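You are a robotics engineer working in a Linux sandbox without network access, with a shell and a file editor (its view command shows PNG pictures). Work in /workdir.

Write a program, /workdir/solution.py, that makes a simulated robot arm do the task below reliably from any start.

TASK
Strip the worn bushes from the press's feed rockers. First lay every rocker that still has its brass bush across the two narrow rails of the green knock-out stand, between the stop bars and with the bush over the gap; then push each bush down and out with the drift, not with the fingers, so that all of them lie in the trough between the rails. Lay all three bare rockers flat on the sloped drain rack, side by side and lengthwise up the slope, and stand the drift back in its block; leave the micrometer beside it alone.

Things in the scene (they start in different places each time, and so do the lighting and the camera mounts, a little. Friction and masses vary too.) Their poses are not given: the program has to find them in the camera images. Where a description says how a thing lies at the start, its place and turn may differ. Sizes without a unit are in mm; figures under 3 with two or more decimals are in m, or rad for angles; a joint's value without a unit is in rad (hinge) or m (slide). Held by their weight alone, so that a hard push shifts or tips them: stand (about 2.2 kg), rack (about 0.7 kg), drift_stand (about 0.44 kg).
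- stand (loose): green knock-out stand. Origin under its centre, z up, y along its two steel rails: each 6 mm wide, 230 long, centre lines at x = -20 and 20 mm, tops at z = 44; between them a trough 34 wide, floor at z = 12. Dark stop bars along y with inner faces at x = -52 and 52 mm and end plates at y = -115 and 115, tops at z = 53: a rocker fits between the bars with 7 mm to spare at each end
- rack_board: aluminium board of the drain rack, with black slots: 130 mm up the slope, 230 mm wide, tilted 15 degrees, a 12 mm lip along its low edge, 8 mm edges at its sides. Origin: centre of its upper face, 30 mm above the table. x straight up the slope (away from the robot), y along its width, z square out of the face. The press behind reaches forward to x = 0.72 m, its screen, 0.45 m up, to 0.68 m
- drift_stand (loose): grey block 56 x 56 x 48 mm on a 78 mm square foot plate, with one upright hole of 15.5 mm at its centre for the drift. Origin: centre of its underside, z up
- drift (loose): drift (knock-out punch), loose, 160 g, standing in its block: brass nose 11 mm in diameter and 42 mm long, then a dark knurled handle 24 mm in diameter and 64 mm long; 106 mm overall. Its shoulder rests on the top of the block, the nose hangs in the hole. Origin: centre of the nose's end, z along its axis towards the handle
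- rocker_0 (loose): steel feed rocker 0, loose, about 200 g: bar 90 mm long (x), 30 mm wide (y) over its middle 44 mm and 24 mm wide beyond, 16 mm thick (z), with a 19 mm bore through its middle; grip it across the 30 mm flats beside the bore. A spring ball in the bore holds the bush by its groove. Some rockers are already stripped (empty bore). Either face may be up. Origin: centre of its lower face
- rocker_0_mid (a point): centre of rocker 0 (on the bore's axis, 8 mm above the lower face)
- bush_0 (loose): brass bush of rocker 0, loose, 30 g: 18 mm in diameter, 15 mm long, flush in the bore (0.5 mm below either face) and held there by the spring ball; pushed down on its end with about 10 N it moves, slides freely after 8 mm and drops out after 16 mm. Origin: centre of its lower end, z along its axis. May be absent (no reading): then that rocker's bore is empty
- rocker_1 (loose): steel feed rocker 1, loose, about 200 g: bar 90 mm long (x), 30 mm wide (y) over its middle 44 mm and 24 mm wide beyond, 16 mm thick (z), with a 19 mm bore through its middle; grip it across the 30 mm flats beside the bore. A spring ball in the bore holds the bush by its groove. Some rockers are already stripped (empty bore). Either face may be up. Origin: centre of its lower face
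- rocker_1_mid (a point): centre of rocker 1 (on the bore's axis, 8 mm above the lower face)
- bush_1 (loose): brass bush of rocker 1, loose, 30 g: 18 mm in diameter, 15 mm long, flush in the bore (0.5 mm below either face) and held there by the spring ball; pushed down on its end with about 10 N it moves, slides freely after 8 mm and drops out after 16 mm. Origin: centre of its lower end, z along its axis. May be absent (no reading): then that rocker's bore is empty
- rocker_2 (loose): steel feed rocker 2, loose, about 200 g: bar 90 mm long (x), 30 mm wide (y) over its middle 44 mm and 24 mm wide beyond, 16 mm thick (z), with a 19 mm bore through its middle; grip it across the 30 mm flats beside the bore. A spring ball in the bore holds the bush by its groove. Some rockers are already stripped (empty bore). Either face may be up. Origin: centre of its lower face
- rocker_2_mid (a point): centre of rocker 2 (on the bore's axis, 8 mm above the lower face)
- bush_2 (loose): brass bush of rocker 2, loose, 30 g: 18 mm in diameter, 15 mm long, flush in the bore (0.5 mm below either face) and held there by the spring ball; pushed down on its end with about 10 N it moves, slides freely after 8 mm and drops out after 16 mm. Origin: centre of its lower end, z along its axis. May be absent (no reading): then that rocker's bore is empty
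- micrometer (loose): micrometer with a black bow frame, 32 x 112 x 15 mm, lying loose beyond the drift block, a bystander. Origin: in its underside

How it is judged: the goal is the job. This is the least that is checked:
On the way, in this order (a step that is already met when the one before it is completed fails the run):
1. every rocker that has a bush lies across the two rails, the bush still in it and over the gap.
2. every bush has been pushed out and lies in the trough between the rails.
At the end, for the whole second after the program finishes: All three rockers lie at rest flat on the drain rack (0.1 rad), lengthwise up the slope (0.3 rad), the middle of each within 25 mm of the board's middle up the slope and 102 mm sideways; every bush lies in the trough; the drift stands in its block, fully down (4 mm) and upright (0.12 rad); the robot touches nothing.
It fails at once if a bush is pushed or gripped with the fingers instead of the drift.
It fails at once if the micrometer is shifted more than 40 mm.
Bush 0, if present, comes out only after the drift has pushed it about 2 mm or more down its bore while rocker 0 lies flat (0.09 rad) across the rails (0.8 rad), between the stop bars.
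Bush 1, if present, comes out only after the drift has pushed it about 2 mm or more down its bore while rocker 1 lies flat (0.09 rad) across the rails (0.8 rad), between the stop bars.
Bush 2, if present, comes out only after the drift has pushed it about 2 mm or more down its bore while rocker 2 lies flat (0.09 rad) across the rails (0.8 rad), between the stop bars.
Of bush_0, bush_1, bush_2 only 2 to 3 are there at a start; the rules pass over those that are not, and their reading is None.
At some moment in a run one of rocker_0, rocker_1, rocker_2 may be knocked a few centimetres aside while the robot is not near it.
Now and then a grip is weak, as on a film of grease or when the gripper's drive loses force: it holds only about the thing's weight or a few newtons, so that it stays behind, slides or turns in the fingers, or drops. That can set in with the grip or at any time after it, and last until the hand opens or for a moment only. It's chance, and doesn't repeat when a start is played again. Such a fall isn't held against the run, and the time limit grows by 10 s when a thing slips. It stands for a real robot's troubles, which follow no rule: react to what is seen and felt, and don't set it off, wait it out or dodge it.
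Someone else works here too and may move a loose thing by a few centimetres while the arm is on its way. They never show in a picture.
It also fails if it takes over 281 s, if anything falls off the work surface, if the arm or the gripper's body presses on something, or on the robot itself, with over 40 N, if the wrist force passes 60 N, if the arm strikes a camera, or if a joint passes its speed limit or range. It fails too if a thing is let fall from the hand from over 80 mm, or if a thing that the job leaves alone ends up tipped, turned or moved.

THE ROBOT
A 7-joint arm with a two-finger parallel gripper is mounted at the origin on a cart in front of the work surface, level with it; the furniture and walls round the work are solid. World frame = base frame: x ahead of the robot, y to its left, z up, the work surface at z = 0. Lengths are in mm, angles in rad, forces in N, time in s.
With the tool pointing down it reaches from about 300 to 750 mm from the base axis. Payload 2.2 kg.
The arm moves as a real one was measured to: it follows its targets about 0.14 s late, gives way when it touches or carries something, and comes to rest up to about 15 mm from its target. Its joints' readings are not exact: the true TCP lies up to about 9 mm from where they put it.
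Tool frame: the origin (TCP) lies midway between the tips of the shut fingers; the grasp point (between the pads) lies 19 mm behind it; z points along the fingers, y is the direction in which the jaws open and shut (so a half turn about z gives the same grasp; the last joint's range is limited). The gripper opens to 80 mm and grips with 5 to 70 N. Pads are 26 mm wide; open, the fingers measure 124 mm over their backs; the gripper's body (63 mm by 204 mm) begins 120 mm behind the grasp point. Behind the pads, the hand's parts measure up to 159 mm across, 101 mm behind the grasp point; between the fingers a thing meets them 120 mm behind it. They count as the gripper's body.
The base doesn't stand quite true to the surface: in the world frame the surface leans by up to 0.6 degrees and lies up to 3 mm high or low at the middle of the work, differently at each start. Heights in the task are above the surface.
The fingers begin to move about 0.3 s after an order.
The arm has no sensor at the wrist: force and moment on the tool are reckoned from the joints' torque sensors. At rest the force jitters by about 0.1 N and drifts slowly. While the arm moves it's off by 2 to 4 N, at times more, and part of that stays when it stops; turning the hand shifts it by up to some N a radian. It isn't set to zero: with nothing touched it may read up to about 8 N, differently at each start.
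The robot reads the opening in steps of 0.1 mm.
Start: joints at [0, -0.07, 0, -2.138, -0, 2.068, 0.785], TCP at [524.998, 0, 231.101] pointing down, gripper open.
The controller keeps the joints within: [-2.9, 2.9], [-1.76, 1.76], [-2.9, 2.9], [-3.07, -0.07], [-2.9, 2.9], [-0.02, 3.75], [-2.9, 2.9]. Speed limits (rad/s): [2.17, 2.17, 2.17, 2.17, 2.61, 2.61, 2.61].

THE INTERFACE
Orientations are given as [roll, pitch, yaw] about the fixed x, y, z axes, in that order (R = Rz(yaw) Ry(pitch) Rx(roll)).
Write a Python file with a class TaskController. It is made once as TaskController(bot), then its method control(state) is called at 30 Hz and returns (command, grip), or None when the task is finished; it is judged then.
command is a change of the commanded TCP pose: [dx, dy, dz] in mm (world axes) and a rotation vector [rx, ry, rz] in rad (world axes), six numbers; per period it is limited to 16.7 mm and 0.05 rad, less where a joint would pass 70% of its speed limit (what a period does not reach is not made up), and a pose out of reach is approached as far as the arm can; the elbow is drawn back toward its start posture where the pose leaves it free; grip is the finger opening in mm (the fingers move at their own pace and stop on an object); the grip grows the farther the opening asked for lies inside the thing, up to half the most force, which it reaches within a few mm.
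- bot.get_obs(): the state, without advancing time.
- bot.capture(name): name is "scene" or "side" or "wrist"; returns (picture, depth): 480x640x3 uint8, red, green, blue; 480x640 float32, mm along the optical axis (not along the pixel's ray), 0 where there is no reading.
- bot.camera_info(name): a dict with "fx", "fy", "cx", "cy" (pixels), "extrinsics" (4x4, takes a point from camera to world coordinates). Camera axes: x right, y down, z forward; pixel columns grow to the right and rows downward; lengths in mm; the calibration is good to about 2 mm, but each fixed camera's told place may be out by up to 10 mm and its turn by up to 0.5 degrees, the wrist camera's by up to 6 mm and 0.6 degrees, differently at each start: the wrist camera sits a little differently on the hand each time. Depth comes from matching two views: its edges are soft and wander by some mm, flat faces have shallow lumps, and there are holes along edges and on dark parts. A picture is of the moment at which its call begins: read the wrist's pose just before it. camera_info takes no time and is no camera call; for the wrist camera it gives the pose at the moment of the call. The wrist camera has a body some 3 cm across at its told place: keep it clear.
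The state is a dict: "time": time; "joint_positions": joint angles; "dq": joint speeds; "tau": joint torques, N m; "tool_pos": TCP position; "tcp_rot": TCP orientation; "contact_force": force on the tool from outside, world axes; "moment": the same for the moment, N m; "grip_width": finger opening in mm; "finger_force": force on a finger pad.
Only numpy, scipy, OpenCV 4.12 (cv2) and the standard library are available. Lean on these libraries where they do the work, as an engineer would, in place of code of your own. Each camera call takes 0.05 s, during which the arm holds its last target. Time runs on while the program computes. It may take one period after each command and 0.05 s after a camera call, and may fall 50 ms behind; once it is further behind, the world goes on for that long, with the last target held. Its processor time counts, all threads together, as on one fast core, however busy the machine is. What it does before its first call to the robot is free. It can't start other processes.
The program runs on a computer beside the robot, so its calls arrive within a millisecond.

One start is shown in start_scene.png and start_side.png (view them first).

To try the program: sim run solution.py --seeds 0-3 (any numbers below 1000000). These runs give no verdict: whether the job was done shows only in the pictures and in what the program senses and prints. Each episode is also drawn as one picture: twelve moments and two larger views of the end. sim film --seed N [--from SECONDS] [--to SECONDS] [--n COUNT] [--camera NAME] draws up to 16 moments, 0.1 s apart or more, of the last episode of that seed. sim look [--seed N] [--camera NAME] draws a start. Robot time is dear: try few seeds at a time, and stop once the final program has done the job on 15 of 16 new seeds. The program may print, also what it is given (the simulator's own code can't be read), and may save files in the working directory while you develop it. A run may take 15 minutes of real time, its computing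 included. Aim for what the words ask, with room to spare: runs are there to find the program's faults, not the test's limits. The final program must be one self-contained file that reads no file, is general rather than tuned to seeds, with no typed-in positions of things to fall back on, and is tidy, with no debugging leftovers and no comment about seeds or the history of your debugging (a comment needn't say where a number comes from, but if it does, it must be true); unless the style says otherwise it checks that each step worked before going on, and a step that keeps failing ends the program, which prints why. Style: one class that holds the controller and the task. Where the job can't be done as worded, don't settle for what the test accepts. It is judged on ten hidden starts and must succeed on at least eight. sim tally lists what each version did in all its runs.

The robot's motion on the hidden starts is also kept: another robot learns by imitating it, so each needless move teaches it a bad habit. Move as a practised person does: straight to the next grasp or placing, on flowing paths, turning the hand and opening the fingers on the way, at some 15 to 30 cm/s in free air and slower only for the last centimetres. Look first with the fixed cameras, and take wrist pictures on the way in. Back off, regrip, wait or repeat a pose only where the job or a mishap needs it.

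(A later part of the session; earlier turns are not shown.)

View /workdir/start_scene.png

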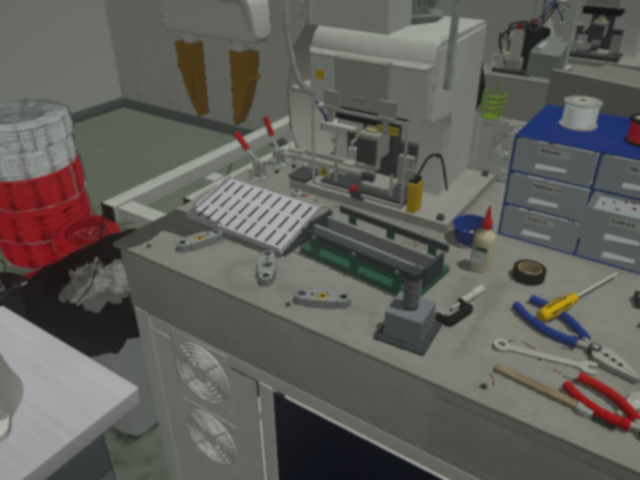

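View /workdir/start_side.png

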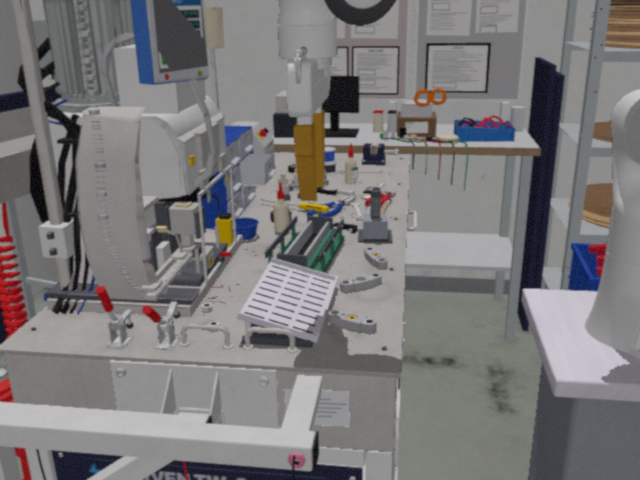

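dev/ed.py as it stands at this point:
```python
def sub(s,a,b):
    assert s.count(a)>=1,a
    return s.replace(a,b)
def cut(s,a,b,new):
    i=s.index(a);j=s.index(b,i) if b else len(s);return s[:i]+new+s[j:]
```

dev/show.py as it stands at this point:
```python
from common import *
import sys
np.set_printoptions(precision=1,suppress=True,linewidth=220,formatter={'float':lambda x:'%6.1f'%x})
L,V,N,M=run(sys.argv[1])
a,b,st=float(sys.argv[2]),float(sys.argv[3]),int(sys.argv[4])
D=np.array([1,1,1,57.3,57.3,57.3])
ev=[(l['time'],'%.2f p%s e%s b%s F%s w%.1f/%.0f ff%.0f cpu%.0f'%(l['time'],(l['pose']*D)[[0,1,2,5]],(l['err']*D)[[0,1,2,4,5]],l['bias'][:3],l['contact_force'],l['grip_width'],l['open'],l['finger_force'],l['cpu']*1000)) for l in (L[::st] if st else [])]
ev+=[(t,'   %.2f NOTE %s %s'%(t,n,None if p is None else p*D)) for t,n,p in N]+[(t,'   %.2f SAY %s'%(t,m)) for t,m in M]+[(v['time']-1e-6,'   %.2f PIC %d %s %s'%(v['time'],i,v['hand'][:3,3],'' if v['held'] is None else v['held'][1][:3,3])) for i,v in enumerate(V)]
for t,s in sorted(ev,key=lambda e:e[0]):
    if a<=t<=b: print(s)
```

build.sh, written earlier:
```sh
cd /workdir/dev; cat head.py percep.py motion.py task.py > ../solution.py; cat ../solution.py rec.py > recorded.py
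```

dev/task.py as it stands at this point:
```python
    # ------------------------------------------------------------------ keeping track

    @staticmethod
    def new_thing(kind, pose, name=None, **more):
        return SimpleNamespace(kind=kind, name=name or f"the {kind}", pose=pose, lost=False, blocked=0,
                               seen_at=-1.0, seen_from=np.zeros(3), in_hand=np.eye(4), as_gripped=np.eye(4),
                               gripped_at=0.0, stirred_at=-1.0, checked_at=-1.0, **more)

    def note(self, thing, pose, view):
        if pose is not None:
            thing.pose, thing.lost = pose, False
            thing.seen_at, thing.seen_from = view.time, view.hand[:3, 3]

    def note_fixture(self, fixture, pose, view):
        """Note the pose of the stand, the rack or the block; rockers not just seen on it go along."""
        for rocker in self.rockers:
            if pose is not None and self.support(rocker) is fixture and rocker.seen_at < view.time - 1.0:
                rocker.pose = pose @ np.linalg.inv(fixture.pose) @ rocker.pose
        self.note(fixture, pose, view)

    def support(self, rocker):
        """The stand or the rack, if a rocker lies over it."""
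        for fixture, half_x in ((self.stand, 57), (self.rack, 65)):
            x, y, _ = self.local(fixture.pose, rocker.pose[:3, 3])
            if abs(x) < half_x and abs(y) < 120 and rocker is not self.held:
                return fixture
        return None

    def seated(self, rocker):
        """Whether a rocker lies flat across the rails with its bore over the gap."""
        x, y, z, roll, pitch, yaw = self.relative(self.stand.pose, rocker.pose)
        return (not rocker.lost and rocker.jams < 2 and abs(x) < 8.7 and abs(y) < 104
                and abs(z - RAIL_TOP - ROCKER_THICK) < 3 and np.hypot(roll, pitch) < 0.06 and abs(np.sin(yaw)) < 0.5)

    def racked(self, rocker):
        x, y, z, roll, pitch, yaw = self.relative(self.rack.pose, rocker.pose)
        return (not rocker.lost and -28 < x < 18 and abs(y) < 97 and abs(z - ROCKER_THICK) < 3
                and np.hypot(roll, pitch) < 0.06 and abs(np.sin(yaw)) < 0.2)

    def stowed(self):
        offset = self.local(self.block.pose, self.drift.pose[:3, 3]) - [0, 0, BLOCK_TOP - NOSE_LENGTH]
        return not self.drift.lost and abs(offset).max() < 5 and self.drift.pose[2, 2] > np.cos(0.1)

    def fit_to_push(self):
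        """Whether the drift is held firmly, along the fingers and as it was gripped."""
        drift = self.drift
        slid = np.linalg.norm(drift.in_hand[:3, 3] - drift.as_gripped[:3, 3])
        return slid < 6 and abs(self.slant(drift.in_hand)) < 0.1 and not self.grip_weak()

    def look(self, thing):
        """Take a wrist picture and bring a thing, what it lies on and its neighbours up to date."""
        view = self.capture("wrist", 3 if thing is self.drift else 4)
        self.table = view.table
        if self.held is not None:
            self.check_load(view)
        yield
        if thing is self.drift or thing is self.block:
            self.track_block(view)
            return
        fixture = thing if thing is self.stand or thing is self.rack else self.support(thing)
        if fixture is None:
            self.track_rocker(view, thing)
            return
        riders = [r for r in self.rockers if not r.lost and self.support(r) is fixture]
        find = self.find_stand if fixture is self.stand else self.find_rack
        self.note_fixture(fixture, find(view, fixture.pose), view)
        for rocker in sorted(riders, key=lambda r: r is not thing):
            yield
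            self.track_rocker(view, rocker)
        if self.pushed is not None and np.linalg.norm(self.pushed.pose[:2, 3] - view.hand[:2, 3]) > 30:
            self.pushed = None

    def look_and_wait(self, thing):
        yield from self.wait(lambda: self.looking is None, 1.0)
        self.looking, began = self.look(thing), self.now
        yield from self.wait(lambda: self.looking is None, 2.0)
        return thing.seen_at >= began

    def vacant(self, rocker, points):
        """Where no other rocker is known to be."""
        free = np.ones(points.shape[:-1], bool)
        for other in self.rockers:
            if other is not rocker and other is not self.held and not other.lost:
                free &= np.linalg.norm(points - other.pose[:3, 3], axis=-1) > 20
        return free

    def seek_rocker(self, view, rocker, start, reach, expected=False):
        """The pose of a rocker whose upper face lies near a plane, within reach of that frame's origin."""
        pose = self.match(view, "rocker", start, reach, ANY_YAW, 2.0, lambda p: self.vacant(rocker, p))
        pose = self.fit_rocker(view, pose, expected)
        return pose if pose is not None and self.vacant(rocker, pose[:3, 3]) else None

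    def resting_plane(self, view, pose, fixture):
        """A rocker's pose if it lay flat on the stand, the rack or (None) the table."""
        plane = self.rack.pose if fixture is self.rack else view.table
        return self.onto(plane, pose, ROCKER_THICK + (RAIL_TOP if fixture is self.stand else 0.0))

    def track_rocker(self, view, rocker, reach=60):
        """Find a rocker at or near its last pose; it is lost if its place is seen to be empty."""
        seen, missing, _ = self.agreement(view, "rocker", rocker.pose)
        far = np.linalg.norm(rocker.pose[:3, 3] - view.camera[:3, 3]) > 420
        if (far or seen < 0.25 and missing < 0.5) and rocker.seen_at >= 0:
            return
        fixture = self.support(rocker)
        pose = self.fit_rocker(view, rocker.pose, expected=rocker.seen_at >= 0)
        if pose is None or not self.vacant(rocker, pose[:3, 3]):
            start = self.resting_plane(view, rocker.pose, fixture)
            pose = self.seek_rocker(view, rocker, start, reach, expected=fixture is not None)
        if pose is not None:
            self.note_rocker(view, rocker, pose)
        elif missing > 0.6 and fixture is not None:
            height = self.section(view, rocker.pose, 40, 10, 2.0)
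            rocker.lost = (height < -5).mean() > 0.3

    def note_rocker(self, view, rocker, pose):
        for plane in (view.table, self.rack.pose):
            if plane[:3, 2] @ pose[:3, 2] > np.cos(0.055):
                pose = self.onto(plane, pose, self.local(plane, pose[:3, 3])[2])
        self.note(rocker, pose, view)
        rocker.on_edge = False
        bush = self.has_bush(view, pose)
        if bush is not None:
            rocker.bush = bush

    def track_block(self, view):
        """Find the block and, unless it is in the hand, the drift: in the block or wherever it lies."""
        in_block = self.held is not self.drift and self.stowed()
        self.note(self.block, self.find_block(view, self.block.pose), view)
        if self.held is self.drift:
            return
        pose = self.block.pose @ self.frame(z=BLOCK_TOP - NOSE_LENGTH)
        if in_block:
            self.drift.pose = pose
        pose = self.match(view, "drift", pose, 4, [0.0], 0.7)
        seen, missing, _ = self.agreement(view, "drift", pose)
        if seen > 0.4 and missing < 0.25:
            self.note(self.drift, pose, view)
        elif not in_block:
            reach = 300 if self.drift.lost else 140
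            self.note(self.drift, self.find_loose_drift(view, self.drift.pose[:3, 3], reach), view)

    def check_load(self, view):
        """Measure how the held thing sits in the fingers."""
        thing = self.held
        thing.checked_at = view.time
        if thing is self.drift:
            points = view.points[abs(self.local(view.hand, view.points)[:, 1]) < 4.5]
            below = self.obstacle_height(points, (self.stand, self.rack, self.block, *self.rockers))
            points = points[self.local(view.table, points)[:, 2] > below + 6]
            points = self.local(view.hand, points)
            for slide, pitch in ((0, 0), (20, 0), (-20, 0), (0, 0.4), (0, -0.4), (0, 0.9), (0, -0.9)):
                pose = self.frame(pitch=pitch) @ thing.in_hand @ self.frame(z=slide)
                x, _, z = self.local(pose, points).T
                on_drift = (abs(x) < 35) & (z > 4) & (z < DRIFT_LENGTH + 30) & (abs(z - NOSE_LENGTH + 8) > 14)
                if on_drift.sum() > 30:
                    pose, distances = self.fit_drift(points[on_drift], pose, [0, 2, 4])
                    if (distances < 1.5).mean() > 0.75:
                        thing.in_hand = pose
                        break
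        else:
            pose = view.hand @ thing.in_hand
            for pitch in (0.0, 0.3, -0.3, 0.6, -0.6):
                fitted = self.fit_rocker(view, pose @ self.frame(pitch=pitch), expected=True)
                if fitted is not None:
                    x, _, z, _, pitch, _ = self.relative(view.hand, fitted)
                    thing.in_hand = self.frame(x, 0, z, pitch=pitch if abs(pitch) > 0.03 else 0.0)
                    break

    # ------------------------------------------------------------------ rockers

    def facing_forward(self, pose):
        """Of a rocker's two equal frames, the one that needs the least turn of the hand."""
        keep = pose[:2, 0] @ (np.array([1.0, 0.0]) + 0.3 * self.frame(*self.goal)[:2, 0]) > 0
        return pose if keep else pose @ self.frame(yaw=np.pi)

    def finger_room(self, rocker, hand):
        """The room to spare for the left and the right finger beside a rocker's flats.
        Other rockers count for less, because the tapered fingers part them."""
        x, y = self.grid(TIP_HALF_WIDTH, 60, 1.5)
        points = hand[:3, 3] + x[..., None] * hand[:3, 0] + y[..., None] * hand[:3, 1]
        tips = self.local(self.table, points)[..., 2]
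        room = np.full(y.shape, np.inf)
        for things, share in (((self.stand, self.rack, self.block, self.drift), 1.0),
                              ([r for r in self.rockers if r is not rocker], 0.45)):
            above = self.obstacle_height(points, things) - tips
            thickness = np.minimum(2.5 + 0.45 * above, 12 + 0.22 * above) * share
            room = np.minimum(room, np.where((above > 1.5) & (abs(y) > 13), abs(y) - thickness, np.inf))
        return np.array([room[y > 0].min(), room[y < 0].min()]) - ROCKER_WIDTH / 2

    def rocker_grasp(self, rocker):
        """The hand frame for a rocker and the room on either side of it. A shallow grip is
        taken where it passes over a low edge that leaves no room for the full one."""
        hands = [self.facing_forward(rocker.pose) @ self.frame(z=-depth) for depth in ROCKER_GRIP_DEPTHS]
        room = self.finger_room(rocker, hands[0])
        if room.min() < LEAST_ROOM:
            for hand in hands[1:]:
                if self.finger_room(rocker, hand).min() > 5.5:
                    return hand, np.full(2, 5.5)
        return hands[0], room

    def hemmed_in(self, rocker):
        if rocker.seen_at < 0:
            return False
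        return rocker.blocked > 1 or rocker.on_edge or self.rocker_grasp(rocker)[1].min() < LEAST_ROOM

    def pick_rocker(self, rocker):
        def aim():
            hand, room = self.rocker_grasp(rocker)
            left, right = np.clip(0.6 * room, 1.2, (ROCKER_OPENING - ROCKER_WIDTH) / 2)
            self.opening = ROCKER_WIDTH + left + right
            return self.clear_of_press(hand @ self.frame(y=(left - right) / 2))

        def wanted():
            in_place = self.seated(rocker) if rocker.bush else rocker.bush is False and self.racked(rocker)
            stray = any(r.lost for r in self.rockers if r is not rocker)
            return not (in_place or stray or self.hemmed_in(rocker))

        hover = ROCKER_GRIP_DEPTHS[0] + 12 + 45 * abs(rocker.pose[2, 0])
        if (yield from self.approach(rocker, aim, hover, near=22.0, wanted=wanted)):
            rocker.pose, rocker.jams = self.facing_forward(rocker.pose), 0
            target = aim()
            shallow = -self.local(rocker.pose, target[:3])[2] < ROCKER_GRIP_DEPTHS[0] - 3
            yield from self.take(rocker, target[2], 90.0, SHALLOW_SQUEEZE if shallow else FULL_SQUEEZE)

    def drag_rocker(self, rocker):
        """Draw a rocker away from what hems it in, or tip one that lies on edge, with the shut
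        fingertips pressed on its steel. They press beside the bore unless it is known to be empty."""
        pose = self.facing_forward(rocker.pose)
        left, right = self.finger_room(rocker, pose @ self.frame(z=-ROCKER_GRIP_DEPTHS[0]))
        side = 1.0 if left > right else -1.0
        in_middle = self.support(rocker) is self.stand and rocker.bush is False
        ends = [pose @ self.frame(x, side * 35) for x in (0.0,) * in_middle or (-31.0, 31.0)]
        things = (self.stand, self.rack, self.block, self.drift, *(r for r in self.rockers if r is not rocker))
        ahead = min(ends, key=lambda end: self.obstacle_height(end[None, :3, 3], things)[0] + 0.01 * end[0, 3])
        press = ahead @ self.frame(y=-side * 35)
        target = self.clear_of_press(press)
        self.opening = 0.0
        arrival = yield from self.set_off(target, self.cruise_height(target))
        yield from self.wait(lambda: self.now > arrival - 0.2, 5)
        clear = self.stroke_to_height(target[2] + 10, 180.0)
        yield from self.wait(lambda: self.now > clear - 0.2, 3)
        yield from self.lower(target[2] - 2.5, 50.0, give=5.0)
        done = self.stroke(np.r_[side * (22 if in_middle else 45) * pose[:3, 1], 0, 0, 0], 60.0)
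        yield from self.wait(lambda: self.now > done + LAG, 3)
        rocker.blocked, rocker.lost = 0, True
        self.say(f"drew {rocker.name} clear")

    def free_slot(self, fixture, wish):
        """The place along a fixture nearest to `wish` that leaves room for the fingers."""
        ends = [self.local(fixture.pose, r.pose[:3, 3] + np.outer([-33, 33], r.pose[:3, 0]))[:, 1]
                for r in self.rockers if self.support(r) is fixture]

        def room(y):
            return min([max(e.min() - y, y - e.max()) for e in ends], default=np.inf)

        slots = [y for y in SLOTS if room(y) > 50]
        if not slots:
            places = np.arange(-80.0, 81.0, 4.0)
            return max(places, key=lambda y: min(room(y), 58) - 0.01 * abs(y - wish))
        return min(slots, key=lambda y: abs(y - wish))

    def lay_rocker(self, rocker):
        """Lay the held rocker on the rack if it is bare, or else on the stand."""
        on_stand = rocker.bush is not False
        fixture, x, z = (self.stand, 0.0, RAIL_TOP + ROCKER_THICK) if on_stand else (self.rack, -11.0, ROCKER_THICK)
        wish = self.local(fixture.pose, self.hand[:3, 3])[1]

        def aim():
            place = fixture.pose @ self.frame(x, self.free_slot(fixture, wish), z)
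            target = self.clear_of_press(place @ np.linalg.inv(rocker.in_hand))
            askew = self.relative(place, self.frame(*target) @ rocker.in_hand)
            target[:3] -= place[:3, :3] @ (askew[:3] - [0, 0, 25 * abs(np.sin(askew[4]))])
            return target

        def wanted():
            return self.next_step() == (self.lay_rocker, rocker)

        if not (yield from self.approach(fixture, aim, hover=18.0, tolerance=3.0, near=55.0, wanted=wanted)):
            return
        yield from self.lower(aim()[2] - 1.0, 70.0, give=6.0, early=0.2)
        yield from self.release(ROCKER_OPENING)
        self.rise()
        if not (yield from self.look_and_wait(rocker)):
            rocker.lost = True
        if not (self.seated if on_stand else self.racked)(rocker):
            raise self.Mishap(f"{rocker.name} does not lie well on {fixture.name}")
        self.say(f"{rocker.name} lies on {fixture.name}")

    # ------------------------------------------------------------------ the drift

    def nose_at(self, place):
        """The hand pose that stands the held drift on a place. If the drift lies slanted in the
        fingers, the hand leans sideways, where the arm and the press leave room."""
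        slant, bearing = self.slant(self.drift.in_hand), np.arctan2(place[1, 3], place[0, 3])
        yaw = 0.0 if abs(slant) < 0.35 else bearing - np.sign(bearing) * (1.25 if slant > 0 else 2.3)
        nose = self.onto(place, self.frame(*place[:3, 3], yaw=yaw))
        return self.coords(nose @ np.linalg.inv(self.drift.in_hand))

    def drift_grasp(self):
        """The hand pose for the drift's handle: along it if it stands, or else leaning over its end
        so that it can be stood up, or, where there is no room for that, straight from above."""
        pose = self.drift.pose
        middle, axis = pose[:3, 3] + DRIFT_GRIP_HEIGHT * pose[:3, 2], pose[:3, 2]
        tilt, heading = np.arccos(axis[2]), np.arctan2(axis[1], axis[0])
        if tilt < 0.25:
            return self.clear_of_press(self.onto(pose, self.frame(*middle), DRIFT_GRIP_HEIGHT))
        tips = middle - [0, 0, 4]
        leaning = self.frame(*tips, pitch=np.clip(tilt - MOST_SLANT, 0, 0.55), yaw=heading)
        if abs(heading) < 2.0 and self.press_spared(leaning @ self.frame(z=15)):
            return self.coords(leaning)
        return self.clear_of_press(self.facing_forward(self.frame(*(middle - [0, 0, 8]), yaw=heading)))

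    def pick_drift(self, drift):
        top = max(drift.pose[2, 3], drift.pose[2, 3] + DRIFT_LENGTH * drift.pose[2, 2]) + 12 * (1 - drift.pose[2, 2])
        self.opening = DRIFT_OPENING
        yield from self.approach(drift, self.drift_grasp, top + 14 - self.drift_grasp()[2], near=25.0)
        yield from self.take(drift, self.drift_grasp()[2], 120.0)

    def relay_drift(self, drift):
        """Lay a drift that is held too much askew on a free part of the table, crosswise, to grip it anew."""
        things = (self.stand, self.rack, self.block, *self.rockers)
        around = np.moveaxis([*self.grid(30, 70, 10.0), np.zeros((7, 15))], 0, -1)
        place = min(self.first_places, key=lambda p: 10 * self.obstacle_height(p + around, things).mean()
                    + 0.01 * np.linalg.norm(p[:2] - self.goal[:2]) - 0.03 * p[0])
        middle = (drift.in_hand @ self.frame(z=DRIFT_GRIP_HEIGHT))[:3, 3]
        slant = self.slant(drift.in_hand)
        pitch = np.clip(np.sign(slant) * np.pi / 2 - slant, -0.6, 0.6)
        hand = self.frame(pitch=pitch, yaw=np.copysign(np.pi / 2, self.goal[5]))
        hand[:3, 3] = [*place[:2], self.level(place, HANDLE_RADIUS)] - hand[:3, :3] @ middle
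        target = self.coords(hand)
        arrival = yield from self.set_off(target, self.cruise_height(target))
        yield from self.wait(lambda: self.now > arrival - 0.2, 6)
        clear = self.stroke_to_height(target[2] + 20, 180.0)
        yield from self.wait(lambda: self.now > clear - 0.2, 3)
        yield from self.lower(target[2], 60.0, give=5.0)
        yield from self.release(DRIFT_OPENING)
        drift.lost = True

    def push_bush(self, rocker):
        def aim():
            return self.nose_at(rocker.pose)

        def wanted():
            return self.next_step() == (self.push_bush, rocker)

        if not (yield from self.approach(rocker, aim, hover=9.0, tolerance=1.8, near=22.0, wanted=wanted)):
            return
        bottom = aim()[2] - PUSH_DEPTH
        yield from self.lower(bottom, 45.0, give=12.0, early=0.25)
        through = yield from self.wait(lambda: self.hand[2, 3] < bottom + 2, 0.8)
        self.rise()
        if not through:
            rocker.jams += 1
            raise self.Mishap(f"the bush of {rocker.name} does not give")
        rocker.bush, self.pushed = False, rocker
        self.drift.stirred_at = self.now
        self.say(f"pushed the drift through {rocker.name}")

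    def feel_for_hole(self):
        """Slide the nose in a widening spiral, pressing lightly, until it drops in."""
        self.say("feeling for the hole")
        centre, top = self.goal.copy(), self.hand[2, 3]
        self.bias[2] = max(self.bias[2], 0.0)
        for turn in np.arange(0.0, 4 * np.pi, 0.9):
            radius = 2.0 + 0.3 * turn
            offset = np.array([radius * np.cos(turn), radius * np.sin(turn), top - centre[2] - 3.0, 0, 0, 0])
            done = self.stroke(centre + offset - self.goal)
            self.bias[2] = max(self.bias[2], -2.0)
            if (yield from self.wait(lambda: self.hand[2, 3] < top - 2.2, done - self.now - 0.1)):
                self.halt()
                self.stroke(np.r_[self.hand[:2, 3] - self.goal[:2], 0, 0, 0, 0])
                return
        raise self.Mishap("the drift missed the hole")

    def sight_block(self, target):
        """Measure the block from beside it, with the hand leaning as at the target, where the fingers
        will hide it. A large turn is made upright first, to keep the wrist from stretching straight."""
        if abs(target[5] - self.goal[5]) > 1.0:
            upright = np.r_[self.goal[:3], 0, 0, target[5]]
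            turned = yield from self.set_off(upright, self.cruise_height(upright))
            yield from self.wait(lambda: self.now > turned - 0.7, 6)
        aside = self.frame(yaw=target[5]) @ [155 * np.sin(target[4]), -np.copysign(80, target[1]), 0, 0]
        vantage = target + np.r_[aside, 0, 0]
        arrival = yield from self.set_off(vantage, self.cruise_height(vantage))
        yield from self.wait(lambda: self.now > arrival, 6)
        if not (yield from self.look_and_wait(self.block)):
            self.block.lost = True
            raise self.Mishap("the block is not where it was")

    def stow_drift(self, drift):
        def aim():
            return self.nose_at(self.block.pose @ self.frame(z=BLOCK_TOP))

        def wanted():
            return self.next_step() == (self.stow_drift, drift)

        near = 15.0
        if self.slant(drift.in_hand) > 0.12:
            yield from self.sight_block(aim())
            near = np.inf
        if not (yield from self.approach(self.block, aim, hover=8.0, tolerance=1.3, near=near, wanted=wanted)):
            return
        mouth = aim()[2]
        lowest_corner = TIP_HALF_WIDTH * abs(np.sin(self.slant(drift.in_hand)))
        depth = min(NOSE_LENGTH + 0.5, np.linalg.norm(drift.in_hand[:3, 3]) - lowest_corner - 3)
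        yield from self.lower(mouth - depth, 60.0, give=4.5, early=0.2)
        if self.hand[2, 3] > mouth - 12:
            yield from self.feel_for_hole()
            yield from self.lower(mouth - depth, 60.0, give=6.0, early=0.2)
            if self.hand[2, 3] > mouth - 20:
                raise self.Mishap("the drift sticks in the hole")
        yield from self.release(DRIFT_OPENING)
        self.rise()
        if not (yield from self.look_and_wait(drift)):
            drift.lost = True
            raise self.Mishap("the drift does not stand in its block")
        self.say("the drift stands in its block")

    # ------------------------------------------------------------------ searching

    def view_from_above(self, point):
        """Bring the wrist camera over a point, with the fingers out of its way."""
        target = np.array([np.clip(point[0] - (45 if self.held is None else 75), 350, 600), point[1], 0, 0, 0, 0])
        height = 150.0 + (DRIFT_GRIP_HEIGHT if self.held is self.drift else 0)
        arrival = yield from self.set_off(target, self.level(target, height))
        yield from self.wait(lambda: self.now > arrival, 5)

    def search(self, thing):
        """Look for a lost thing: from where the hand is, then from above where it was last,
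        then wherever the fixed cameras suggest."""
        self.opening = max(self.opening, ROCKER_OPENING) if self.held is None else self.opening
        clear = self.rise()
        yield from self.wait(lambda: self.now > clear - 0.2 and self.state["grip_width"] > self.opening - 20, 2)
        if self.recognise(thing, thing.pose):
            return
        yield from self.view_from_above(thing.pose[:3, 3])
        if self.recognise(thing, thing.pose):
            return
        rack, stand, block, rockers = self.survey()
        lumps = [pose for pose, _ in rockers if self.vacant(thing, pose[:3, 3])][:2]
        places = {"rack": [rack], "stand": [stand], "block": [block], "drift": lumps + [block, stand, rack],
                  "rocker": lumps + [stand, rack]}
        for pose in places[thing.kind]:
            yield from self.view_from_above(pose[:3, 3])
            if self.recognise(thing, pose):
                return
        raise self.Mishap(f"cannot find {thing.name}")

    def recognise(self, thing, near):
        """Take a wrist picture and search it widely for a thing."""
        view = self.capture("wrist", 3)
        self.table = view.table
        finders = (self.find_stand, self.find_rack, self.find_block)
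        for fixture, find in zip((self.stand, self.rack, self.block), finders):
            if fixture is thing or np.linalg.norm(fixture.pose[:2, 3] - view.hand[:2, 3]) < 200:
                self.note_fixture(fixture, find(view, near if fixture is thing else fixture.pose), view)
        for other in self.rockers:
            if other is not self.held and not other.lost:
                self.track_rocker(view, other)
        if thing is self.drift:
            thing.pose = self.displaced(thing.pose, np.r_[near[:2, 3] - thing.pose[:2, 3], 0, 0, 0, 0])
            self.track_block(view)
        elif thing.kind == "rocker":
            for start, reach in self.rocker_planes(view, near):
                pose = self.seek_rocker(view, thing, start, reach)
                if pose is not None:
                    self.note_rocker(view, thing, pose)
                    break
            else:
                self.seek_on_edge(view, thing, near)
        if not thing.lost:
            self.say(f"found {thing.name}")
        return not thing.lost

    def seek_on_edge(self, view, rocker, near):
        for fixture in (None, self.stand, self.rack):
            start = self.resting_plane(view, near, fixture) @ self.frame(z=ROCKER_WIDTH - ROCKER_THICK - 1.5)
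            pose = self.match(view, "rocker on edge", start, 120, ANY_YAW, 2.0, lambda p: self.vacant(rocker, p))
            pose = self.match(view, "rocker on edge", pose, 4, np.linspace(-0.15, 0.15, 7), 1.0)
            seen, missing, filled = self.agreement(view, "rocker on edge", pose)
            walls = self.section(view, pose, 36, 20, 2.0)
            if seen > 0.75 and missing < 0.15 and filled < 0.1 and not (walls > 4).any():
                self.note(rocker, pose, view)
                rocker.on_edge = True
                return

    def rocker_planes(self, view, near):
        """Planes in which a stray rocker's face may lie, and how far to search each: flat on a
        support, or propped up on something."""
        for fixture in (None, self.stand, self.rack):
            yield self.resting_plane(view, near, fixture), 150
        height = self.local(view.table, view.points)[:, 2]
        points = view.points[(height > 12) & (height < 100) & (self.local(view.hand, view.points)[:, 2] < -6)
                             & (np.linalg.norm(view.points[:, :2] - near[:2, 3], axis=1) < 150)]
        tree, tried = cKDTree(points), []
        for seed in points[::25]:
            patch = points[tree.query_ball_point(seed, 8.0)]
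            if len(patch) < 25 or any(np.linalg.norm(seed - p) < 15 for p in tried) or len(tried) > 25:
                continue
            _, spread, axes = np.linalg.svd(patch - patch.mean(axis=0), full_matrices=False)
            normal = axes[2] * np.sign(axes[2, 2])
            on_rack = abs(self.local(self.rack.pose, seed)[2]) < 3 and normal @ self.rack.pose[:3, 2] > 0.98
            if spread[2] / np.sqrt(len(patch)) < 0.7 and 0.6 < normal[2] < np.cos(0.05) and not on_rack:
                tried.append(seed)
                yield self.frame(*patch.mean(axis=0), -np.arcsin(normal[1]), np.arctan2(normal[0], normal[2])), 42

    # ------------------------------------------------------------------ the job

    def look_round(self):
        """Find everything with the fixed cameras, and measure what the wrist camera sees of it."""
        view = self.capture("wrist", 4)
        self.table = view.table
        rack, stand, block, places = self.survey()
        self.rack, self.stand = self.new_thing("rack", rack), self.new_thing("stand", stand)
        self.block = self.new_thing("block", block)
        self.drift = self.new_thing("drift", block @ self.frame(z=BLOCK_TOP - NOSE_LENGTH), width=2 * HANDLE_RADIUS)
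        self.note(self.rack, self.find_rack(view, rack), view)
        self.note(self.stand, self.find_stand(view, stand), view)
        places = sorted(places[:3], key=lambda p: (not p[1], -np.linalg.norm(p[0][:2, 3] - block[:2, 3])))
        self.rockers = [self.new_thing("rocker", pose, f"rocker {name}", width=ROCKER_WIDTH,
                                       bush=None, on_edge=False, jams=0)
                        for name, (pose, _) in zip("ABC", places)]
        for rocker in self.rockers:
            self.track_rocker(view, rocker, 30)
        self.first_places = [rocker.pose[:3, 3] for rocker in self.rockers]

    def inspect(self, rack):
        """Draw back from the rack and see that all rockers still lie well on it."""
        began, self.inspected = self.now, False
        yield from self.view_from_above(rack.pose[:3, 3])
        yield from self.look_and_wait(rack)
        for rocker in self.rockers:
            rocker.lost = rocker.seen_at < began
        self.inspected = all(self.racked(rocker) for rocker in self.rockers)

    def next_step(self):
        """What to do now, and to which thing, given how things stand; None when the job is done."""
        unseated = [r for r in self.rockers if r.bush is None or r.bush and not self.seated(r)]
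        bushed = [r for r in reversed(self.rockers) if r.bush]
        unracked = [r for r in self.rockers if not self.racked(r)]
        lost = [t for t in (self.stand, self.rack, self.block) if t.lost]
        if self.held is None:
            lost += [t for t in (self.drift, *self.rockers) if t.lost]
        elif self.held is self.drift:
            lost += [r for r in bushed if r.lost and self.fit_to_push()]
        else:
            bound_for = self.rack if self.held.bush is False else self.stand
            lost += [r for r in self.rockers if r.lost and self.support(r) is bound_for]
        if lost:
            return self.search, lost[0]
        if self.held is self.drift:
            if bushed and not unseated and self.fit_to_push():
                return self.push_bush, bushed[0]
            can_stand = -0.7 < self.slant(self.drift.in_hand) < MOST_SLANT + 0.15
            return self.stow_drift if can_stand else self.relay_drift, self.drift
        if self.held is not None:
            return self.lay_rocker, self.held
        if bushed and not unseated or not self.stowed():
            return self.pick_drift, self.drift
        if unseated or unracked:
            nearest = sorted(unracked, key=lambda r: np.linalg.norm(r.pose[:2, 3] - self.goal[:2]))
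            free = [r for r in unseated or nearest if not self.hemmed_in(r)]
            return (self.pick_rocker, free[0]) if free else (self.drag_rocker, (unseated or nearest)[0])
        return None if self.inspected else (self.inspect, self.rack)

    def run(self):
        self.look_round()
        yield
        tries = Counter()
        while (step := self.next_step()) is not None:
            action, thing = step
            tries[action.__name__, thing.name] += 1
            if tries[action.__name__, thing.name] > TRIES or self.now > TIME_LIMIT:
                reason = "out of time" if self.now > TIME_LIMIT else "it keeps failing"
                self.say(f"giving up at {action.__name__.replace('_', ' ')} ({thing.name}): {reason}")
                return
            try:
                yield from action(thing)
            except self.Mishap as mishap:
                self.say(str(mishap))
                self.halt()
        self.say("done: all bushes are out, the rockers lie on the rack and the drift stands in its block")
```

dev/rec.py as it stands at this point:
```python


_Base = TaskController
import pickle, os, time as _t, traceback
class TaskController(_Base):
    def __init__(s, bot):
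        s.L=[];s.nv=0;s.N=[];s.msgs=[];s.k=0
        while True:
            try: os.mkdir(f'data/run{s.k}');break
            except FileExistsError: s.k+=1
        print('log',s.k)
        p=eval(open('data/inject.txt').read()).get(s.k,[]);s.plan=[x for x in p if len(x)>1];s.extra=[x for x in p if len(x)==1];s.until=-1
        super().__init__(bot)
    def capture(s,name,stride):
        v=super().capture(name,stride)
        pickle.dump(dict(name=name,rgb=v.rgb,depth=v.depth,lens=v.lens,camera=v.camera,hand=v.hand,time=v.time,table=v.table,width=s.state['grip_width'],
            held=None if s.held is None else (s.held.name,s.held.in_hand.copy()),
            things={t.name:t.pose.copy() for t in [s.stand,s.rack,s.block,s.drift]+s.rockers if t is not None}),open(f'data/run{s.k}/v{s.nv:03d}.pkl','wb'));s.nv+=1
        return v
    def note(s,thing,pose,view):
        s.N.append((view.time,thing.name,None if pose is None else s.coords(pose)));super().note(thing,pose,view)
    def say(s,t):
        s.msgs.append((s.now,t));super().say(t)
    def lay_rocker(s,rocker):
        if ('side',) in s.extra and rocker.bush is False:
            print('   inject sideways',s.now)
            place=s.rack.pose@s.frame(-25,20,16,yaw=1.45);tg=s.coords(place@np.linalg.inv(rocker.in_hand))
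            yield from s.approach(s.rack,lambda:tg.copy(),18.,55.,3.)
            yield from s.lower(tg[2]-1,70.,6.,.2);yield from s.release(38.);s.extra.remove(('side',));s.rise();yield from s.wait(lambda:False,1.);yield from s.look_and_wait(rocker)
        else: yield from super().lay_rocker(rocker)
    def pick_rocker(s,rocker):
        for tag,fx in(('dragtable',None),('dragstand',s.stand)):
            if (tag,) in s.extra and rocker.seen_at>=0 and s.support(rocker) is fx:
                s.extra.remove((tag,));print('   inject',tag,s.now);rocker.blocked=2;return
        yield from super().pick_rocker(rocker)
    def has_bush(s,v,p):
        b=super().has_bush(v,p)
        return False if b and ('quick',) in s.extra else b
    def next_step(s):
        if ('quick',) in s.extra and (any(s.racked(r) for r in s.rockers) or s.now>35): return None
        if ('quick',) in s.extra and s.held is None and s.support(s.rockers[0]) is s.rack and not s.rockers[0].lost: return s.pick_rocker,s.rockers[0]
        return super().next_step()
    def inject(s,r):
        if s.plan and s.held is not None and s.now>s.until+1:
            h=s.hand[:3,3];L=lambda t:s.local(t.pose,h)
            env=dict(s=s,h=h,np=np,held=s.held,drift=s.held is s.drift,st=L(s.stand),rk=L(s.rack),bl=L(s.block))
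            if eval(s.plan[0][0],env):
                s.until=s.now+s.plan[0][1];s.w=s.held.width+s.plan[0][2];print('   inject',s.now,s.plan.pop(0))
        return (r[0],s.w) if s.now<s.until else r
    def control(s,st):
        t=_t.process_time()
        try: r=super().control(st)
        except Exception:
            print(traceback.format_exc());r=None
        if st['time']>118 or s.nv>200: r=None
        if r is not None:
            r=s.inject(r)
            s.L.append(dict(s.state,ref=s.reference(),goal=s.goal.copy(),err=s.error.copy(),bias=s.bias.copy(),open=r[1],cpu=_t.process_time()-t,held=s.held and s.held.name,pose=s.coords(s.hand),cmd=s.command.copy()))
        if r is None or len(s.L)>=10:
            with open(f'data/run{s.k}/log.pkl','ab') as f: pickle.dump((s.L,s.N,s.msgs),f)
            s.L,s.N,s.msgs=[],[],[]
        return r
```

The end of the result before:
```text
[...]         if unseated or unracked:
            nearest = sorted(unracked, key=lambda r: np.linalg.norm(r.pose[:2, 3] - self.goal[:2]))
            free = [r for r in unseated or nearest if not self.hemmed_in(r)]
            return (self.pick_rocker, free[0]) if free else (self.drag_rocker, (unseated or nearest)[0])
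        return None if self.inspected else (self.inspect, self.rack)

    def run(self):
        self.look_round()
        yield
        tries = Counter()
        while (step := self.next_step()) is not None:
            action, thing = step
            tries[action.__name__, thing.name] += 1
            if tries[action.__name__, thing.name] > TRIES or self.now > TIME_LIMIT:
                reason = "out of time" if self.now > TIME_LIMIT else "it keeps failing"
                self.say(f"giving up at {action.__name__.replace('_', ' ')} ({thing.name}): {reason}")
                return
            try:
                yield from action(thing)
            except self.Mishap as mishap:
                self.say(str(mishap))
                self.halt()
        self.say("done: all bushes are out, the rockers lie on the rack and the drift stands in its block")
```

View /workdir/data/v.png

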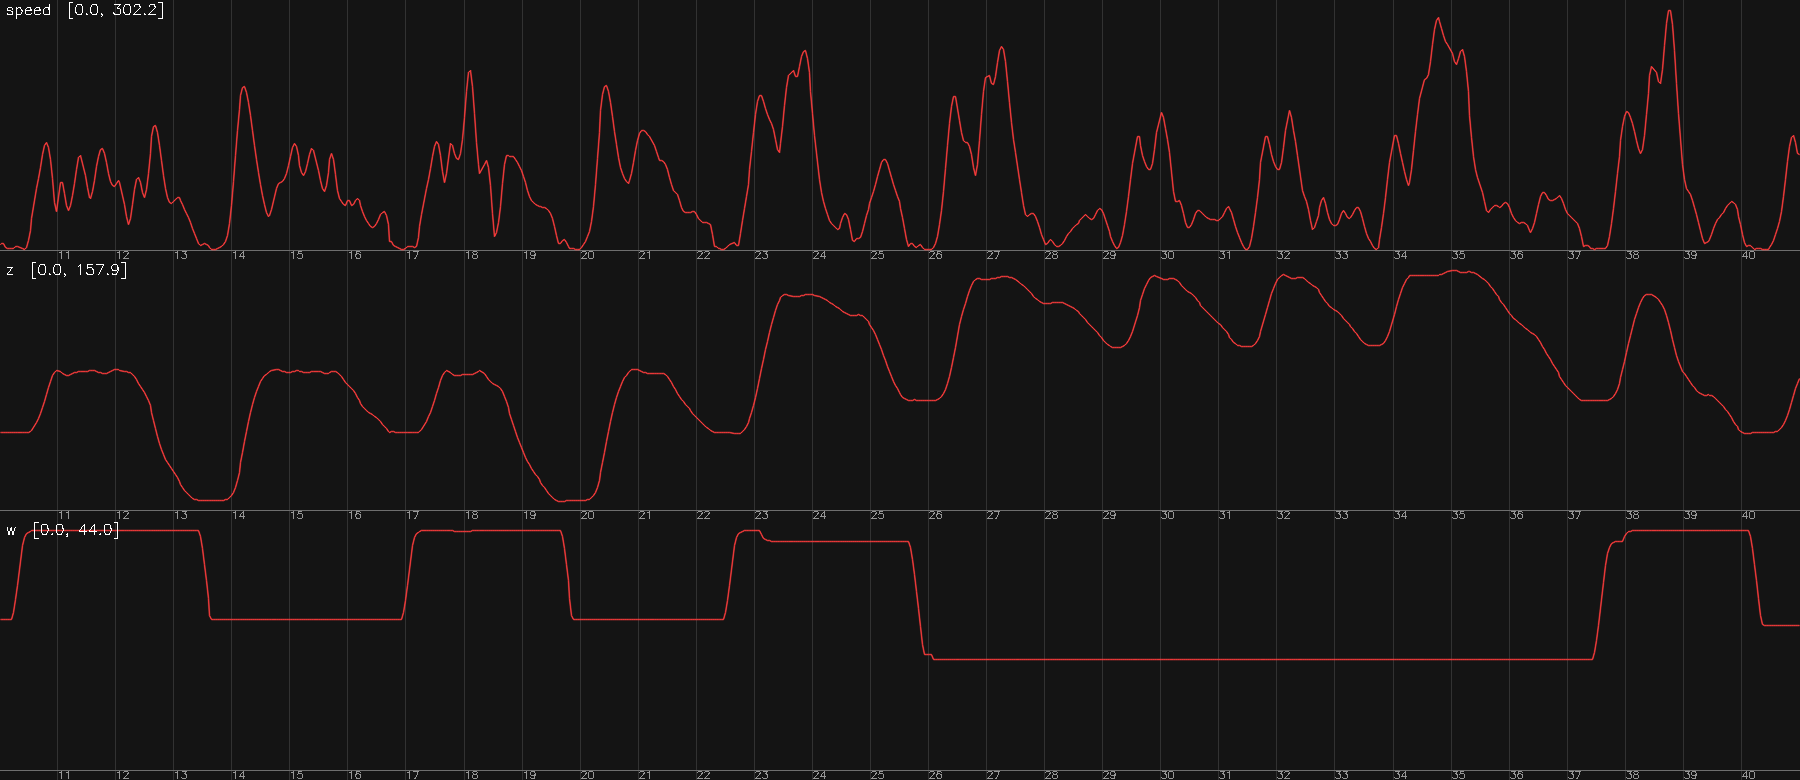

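```bash
cd /workdir/dev; cat > e16.py <<'EOF'
from ed import *
t=open('task.py').read()
t=sub(t,"""        ends = [pose @ self.frame(x, side * 35) for x in (0.0,) * in_middle or (-31.0, 31.0)]
""","""        ends = [pose @ self.frame(x, side * 35) for x in ([0.0] if in_middle else [-31.0, 31.0])]
""")
t=t.replace("seed","spot")
t=sub(t,"""    def new_thing(kind, pose, name=None, **more):
""",'''    def new_thing(kind, pose, name=None, **more):
        """What is known of a thing. `blocked` counts the times the fingers could not get round it;
        `in_hand` is its pose in the hand, measured again (checked) whenever it has stirred there."""
''')
t=sub(t,"""    def racked(self, rocker):
""",'''    def racked(self, rocker):
        """Whether a rocker lies flat and lengthwise on the rack, no higher up than its middle allows."""
''')
t=sub(t,", no higher up than its middle allows","")
t=sub(t,"""    def push_bush(self, rocker):
""",'''    def push_bush(self, rocker):
        """Push the drift down through a bore. The next wrist picture shows whether the bush is gone."""
''')
open('task.py','w').write(t)
r=open('rec.py').read()
r=sub(r,"    def next_step(s):\n","""    def nose_at(s,place):
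        c=super().nose_at(place)
        return c+[3.5,-3,0,0,0,0] if ('hole',) in s.extra and getattr(s,'stage',0)==1 else c
    def relay_drift(s,d):
        yield from super().relay_drift(d);s.stage=4
    def next_step(s):
        if ('hole',) in s.extra:
            g=getattr(s,'stage',0)
            if g in(0,2) and s.held is s.drift: g+=1
            elif g==1 and s.held is None and s.stowed(): g=2
            elif g==4 and s.held is None and s.stowed() or s.now>70: return None
            s.stage=g
            if s.drift.lost: return s.search,s.drift
            if s.held is None: return s.pick_drift,s.drift
            return (s.relay_drift if g==3 else s.stow_drift),s.drift
""")
open('rec.py','w').write(r)
EOF
python3 e16.py; sh build.sh; echo "{14:[('hole',)]}" > ../data/inject.txt; cd ..; sim run dev/recorded.py --seeds 8; cd dev; python3 show.py 14 4.5 13 5|cut -c1-170;  python3 show.py 14 13 70 0|cut -c1-170
```

```text
seed 8: ran (34.89 s, 0.17 s of it while the program computed)
  peaks (forces smoothed over 0.04 s; joint_speed as a share of its limit): {'wrist_N': 16.55, 'joint_speed': 0.7}; upsets: ['rocker_2 knocked at 16.1 s', 'stand was moved 16 mm at 19.4 s']
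  printed:
    log 14
       5.8 s  feeling for the hole
       9.7 s  the drift missed the hole
      12.1 s  the drift stands in its block
      14.5 s  weak grip on the drift
      20.5 s  found the drift
      33.6 s  the drift stands in its block
      33.6 s  done: all bushes are out, the rockers lie on the rack and the drift stands in its block
seed 8 drawn, picture: /workdir/pics/film_31_8.png
1 run
4.59 p[ 443.1 -413.0  140.6    0.5] e[  -0.1   -1.5    2.8    0.5   -0.5] b[  -2.4   -0.8    2.9] F[  -1.8    0.4   -0.1] w21.3/13 ff35 cpu4
4.76 p[ 445.5 -414.2  144.1    0.4] e[   0.1   -2.1    1.1    0.5   -0.4] b[  -2.7   -1.3    3.8] F[   0.2    0.7    0.4] w21.3/13 ff35 cpu4
4.92 p[ 446.3 -414.3  130.7    0.4] e[   1.7   -3.1   -1.8    0.2   -0.4] b[  -1.2   -3.8    2.6] F[  -0.2    0.8    1.2] w21.3/13 ff35 cpu5
5.09 p[ 446.6 -415.5  119.9    0.3] e[   1.5   -1.9    2.5   -0.1   -0.3] b[   0.3   -5.9    3.7] F[   0.4   -0.4   -0.1] w21.3/13 ff35 cpu4
5.26 p[ 448.7 -417.7  122.3    0.2] e[  -0.6    0.3    0.1    0.2   -0.2] b[   0.3   -6.4    4.7] F[   0.9   -0.3    1.3] w21.3/13 ff35 cpu2
5.42 p[ 448.6 -417.7  122.0    0.2] e[  -0.5    0.3   -0.0    0.1   -0.2] b[  -0.0   -5.7    4.6] F[   0.4   -0.5    1.1] w21.3/13 ff35 cpu2
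5.59 p[ 448.8 -417.9  119.0    0.1] e[  -0.8    0.5   -1.1    0.1   -0.1] b[  -0.5   -5.4    3.9] F[   0.2    1.1   -0.9] w21.3/13 ff35 cpu2
5.76 p[ 449.7 -419.3  114.3    0.1] e[  -1.6    1.9   -4.5    0.3   -0.1] b[  -1.1   -4.5    2.6] F[  -1.0   -0.2    7.4] w21.3/13 ff35 cpu1
   5.83 SAY feeling for the hole
5.92 p[ 450.1 -419.4  114.4    0.1] e[  -2.0    1.9  -15.0    0.4   -0.1] b[  -2.0   -3.5   -2.7] F[  -1.2   -0.6    4.7] w21.3/13 ff35 cpu2
6.09 p[ 450.3 -419.2  114.3    0.1] e[  -1.9    1.8   -0.9    0.4   -0.1] b[  -4.0   -1.5   -2.2] F[  -1.4   -1.2    7.0] w21.3/13 ff35 cpu3
6.26 p[ 450.2 -418.9  114.2    0.1] e[  -0.5    1.5   -2.8    0.3   -0.1] b[  -4.9    0.2   -4.2] F[   0.2   -3.2    7.9] w21.3/13 ff35 cpu3
6.42 p[ 450.3 -418.8  114.2    0.0] e[  -0.5    2.1   -3.3    0.3   -0.0] b[  -5.2    2.1   -4.1] F[  -0.3   -3.2    9.2] w21.3/13 ff35 cpu2
6.59 p[ 450.3 -418.6  114.0    0.0] e[  -1.0    3.0   -3.2    0.2   -0.0] b[  -5.9    4.9   -7.4] F[  -0.1   -4.0   11.1] w21.3/13 ff35 cpu2
6.76 p[ 449.8 -418.0  114.0    0.0] e[  -1.7    2.9   -3.2    0.2   -0.0] b[  -7.2    8.0   -5.3] F[   1.6   -4.1    9.4] w21.3/13 ff35 cpu2
6.92 p[ 449.2 -417.4  113.9   -0.0] e[  -2.2    2.1   -3.1    0.3   -0.0] b[  -9.1   10.2   -3.3] F[   3.6   -3.1    9.6] w21.3/13 ff35 cpu3
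7.09 p[ 447.8 -416.4  113.9   -0.1] e[  -2.1    0.3   -3.0    0.3    0.0] b[ -11.2   10.9   -6.4] F[   2.2    0.1    8.8] w21.3/13 ff35 cpu2
7.26 p[ 447.5 -416.8  113.9   -0.1] e[  -2.1   -0.9   -3.0    0.3    0.1] b[ -13.1   10.3   -4.5] F[   2.8    0.3    8.3] w21.3/13 ff35 cpu2
7.42 p[ 447.3 -416.9  113.8   -0.2] e[  -1.7   -2.1   -3.0    0.4    0.2] b[ -14.8    8.2   -2.6] F[   2.3    0.6   10.1] w21.3/13 ff35 cpu2
7.59 p[ 446.6 -417.1  113.8   -0.2] e[   0.4   -3.2   -3.0    0.3    0.2] b[ -14.7    5.0   -5.6] F[   2.6    0.7   10.0] w21.3/13 ff35 cpu2
7.76 p[ 446.8 -417.1  114.0   -0.1] e[   1.9   -3.4   -3.1    0.2    0.1] b[ -12.9    1.3   -3.9] F[   1.6    0.8    7.1] w21.3/13 ff35 cpu2
7.92 p[ 447.3 -417.3  113.8    0.1] e[   3.1   -2.7   -3.0   -0.1   -0.1] b[  -9.6   -1.9   -6.9] F[   0.3    0.3   10.0] w21.3/13 ff35 cpu2
8.09 p[ 447.8 -417.2  113.9    0.2] e[   3.7   -1.1   -3.1   -0.2   -0.2] b[  -5.8   -3.7   -5.1] F[  -1.6   -1.6   10.0] w21.3/13 ff35 cpu4
8.26 p[ 448.1 -416.8  113.8    0.1] e[   3.5    0.3   -3.0   -0.3   -0.1] b[  -1.7   -3.8   -3.2] F[  -1.7   -2.4    9.0] w21.3/13 ff35 cpu1
8.43 p[ 448.7 -416.2  113.9    0.1] e[   2.0    1.8   -3.0   -0.3   -0.1] b[   1.0   -2.3   -6.2] F[  -1.3   -2.3    9.6] w21.3/13 ff35 cpu2
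8.59 p[ 448.6 -416.2  113.8    0.1] e[  -0.0    2.7   -3.0   -0.3   -0.1] b[   1.9    0.2   -4.4] F[  -1.8   -2.4   10.2] w21.3/13 ff35 cpu3
8.76 p[ 448.3 -416.5  113.7    0.0] e[  -1.8    3.0   -2.8   -0.3   -0.0] b[   0.7    3.3   -7.3] F[  -0.5    0.1   13.2] w21.3/13 ff35 cpu3
8.93 p[ 447.4 -416.5  113.7   -0.1] e[  -2.9    1.5   -2.9   -0.1    0.1] b[  -1.9    5.4   -4.9] F[   1.3    1.8   10.4] w21.3/13 ff35 cpu4
9.09 p[ 446.9 -416.8  113.7   -0.1] e[  -3.1    0.2   -2.8    0.0    0.1] b[  -5.2    6.0   -2.6] F[   3.4    1.9   11.7] w21.3/13 ff35 cpu3
9.26 p[ 446.1 -417.7  113.7   -0.3] e[  -2.4   -1.6   -2.8    0.0    0.3] b[  -8.0    4.7   -5.4] F[   1.9    2.3    9.2] w21.3/13 ff35 cpu2
9.43 p[ 445.2 -418.6  113.7   -0.4] e[  -0.2   -2.2   -2.8    0.1    0.4] b[  -8.9    2.8   -3.2] F[   1.1    3.1   10.8] w21.3/13 ff35 cpu3
9.59 p[ 445.5 -418.7  113.9   -0.4] e[   1.5   -3.8   -3.0    0.1    0.4] b[  -7.7   -0.6   -6.1] F[  -0.0    3.5    8.1] w21.3/13 ff35 cpu2
   9.69 SAY the drift missed the hole
9.76 p[ 446.5 -418.9  113.8   -0.3] e[   3.1   -3.1   -2.9   -0.0    0.3] b[  -5.2   -4.2   -8.9] F[  -1.5    2.8   11.1] w21.3/13 ff35 cpu4
9.93 p[ 448.1 -420.4  114.4   -0.3] e[   3.2   -1.3   -2.1   -0.2    0.3] b[  -3.0   -5.3  -10.4] F[  -0.3    1.4    3.0] w21.3/13 ff35 cpu1
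   10.06 PIC 6 [ 448.5 -420.5  116.8] [  -2.0    0.0  -63.3]
   10.06 NOTE the block [ 442.3 -416.6    3.1   -0.9   -0.4  -33.4]
10.14 p[ 450.0 -421.9  123.8   -0.3] e[   1.2    0.2    9.9   -0.5    0.3] b[  -2.1   -5.4   -7.8] F[  -0.2   -1.3   -1.7] w21.3/13 ff35 cpu32
10.31 p[ 451.4 -422.7  140.9   -0.3] e[  -0.8    1.9    7.8   -0.0    0.2] b[  -2.5   -4.1   -1.2] F[   1.5   -1.1    0.8] w21.3/13 ff35 cpu4
10.47 p[ 446.3 -417.1  136.1   -0.0] e[   2.3   -1.1    2.2   -0.4    0.0] b[  -1.9   -4.0    0.9] F[   0.9    1.0   -0.2] w21.3/13 ff35 cpu3
10.64 p[ 447.3 -418.0  123.2    0.1] e[   1.0    0.2    1.1   -0.2   -0.1] b[  -0.8   -4.1    1.1] F[   0.8    0.2    1.9] w21.3/13 ff35 cpu3
10.81 p[ 446.4 -417.0  114.3    0.2] e[   1.8   -0.8    3.4   -0.4   -0.2] b[   0.8   -4.5    3.6] F[   0.0    0.4   -0.8] w21.3/13 ff35 cpu4
10.97 p[ 446.9 -417.3  109.5    0.2] e[   1.3   -0.5    0.1   -0.2   -0.2] b[   1.6   -4.6    4.3] F[  -0.5    0.6    1.9] w21.3/13 ff35 cpu3
11.14 p[ 446.9 -417.4   98.3    0.2] e[   1.4   -0.4    0.9   -0.3   -0.2] b[   2.4   -4.8    4.4] F[  -1.2    1.3   -1.5] w21.3/13 ff35 cpu3
11.31 p[ 447.3 -417.7   87.5    0.3] e[   1.0   -0.1    0.7   -0.3   -0.3] b[   3.1   -4.8    4.9] F[  -1.2    0.8    0.5] w21.3/13 ff35 cpu2
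11.47 p[ 447.4 -417.7   78.7    0.3] e[   0.9   -0.1    0.2   -0.2   -0.3] b[   3.8   -4.7    5.1] F[  -0.5    0.4   -1.2] w21.3/13 ff35 cpu2
11.64 p[ 447.6 -417.8   73.1    0.2] e[   0.7   -0.0   -0.0   -0.3   -0.2] b[   4.5   -4.7    5.1] F[   0.2   -0.2    0.1] w21.3/42 ff35 cpu3
11.81 p[ 448.3 -418.2   72.5    0.2] e[  -0.1    0.4   -0.9   -0.1   -0.2] b[   4.6   -4.2    4.2] F[  -1.1    0.2    3.6] w21.3/42 ff35 cpu4
11.97 p[ 449.3 -418.8   72.7    0.1] e[  -1.1    1.0   -1.1    0.0   -0.2] b[   4.0   -3.4    3.1] F[  -0.2   -0.9    2.2] w27.5/42 ff0 cpu4
   12.01 PIC 7 [ 449.6 -418.9   72.7] 
   12.01 NOTE the block None
   12.01 NOTE the drift [ 446.3 -418.1    9.1   -0.9   -0.4  -33.4]
   12.09 SAY the drift stands in its block
12.19 p[ 449.7 -418.9   73.2    0.1] e[  -1.5    1.1   -0.1    0.2   -0.1] b[   3.2   -2.8    2.7] F[   0.4   -0.4    0.4] w41.6/42 ff0 cpu2
12.36 p[ 449.5 -418.6   87.1    0.1] e[  -1.3    0.8    1.1    0.1   -0.1] b[   2.8   -2.5    2.7] F[   0.1   -0.3    0.9] w42.0/42 ff0 cpu4
   12.39 PIC 8 [ 449.7 -418.6   92.1] 
   12.39 NOTE the block [ 444.6 -417.8    3.2   -0.9   -0.3  -33.5]
   12.39 NOTE the drift [ 446.5 -418.4    9.2   -0.9   -0.3  -33.5]
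12.57 p[ 450.0 -418.6  120.8    0.0] e[  -1.8    0.9    1.7    0.4   -0.0] b[   1.7   -1.9    3.4] F[   0.4   -0.8    0.7] w42.0/42 ff0 cpu3
12.74 p[ 448.5 -418.5  133.2   -0.1] e[  -1.3    1.1    0.9    0.2    0.1] b[   0.7   -1.4    4.6] F[   2.1   -0.6    1.8] w42.0/42 ff0 cpu2
12.91 p[ 445.5 -417.1  127.8   -0.2] e[   1.2   -0.3   -1.8   -0.3    0.2] b[   0.8   -1.1    4.4] F[  -0.8    2.1    2.0] w42.0/42 ff0 cpu4
   14.54 SAY weak grip on the drift
   20.54 PIC 9 [ 440.6  -56.1   95.7] 
   20.54 NOTE the stand [ 579.2  -15.4    0.9   -0.2    0.1   -0.6]
   20.54 NOTE rocker B [ 438.3  -48.5   17.4   -0.2    0.1   -3.2]
   20.54 NOTE rocker C [ 470.9 -299.2   17.9   -0.2   -0.0  -37.6]
   20.54 NOTE the block None
   20.54 NOTE the drift [ 445.4  -56.4   24.7 -179.4   82.8  -94.6]
   20.54 SAY found the drift
   20.68 PIC 10 [ 440.5  -53.4  110.6] 
   20.68 NOTE the block None
   20.68 NOTE the drift [ 445.5  -56.8   24.6 -178.8   83.1  -94.0]
   20.99 PIC 11 [ 441.4  -51.2  129.2] 
   20.99 NOTE the block None
   20.99 NOTE the drift [ 445.5  -57.1   24.6  -98.6  -36.7    0.0]
   21.41 PIC 12 [ 440.2  -48.7  127.2] 
   21.41 NOTE the block None
   21.41 NOTE the drift [ 445.9  -56.3   24.5   98.8   41.8  180.0]
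   21.82 PIC 13 [ 440.3  -44.5  123.6] 
   21.82 NOTE the block None
   21.82 NOTE the drift None
   23.18 PIC 14 [ 448.7  -13.1  104.0] 
   23.18 NOTE the block None
   23.18 NOTE the drift [ 445.6  -59.1   25.6  -99.5  -36.7    0.0]
   30.29 PIC 15 [ 287.1 -413.4  156.8] [ -60.3    0.0  -22.2]
   30.29 NOTE the block [ 440.4 -416.8   -0.7   -0.4    0.2  -34.0]
   33.51 PIC 16 [ 446.0 -414.5   67.7] 
   33.51 NOTE the block None
   33.51 NOTE the drift [ 440.1 -417.0    5.3   -0.4    0.2  -34.0]
   33.59 SAY the drift stands in its block
   33.59 SAY done: all bushes are out, the rockers lie on the rack and the drift stands in its block
```

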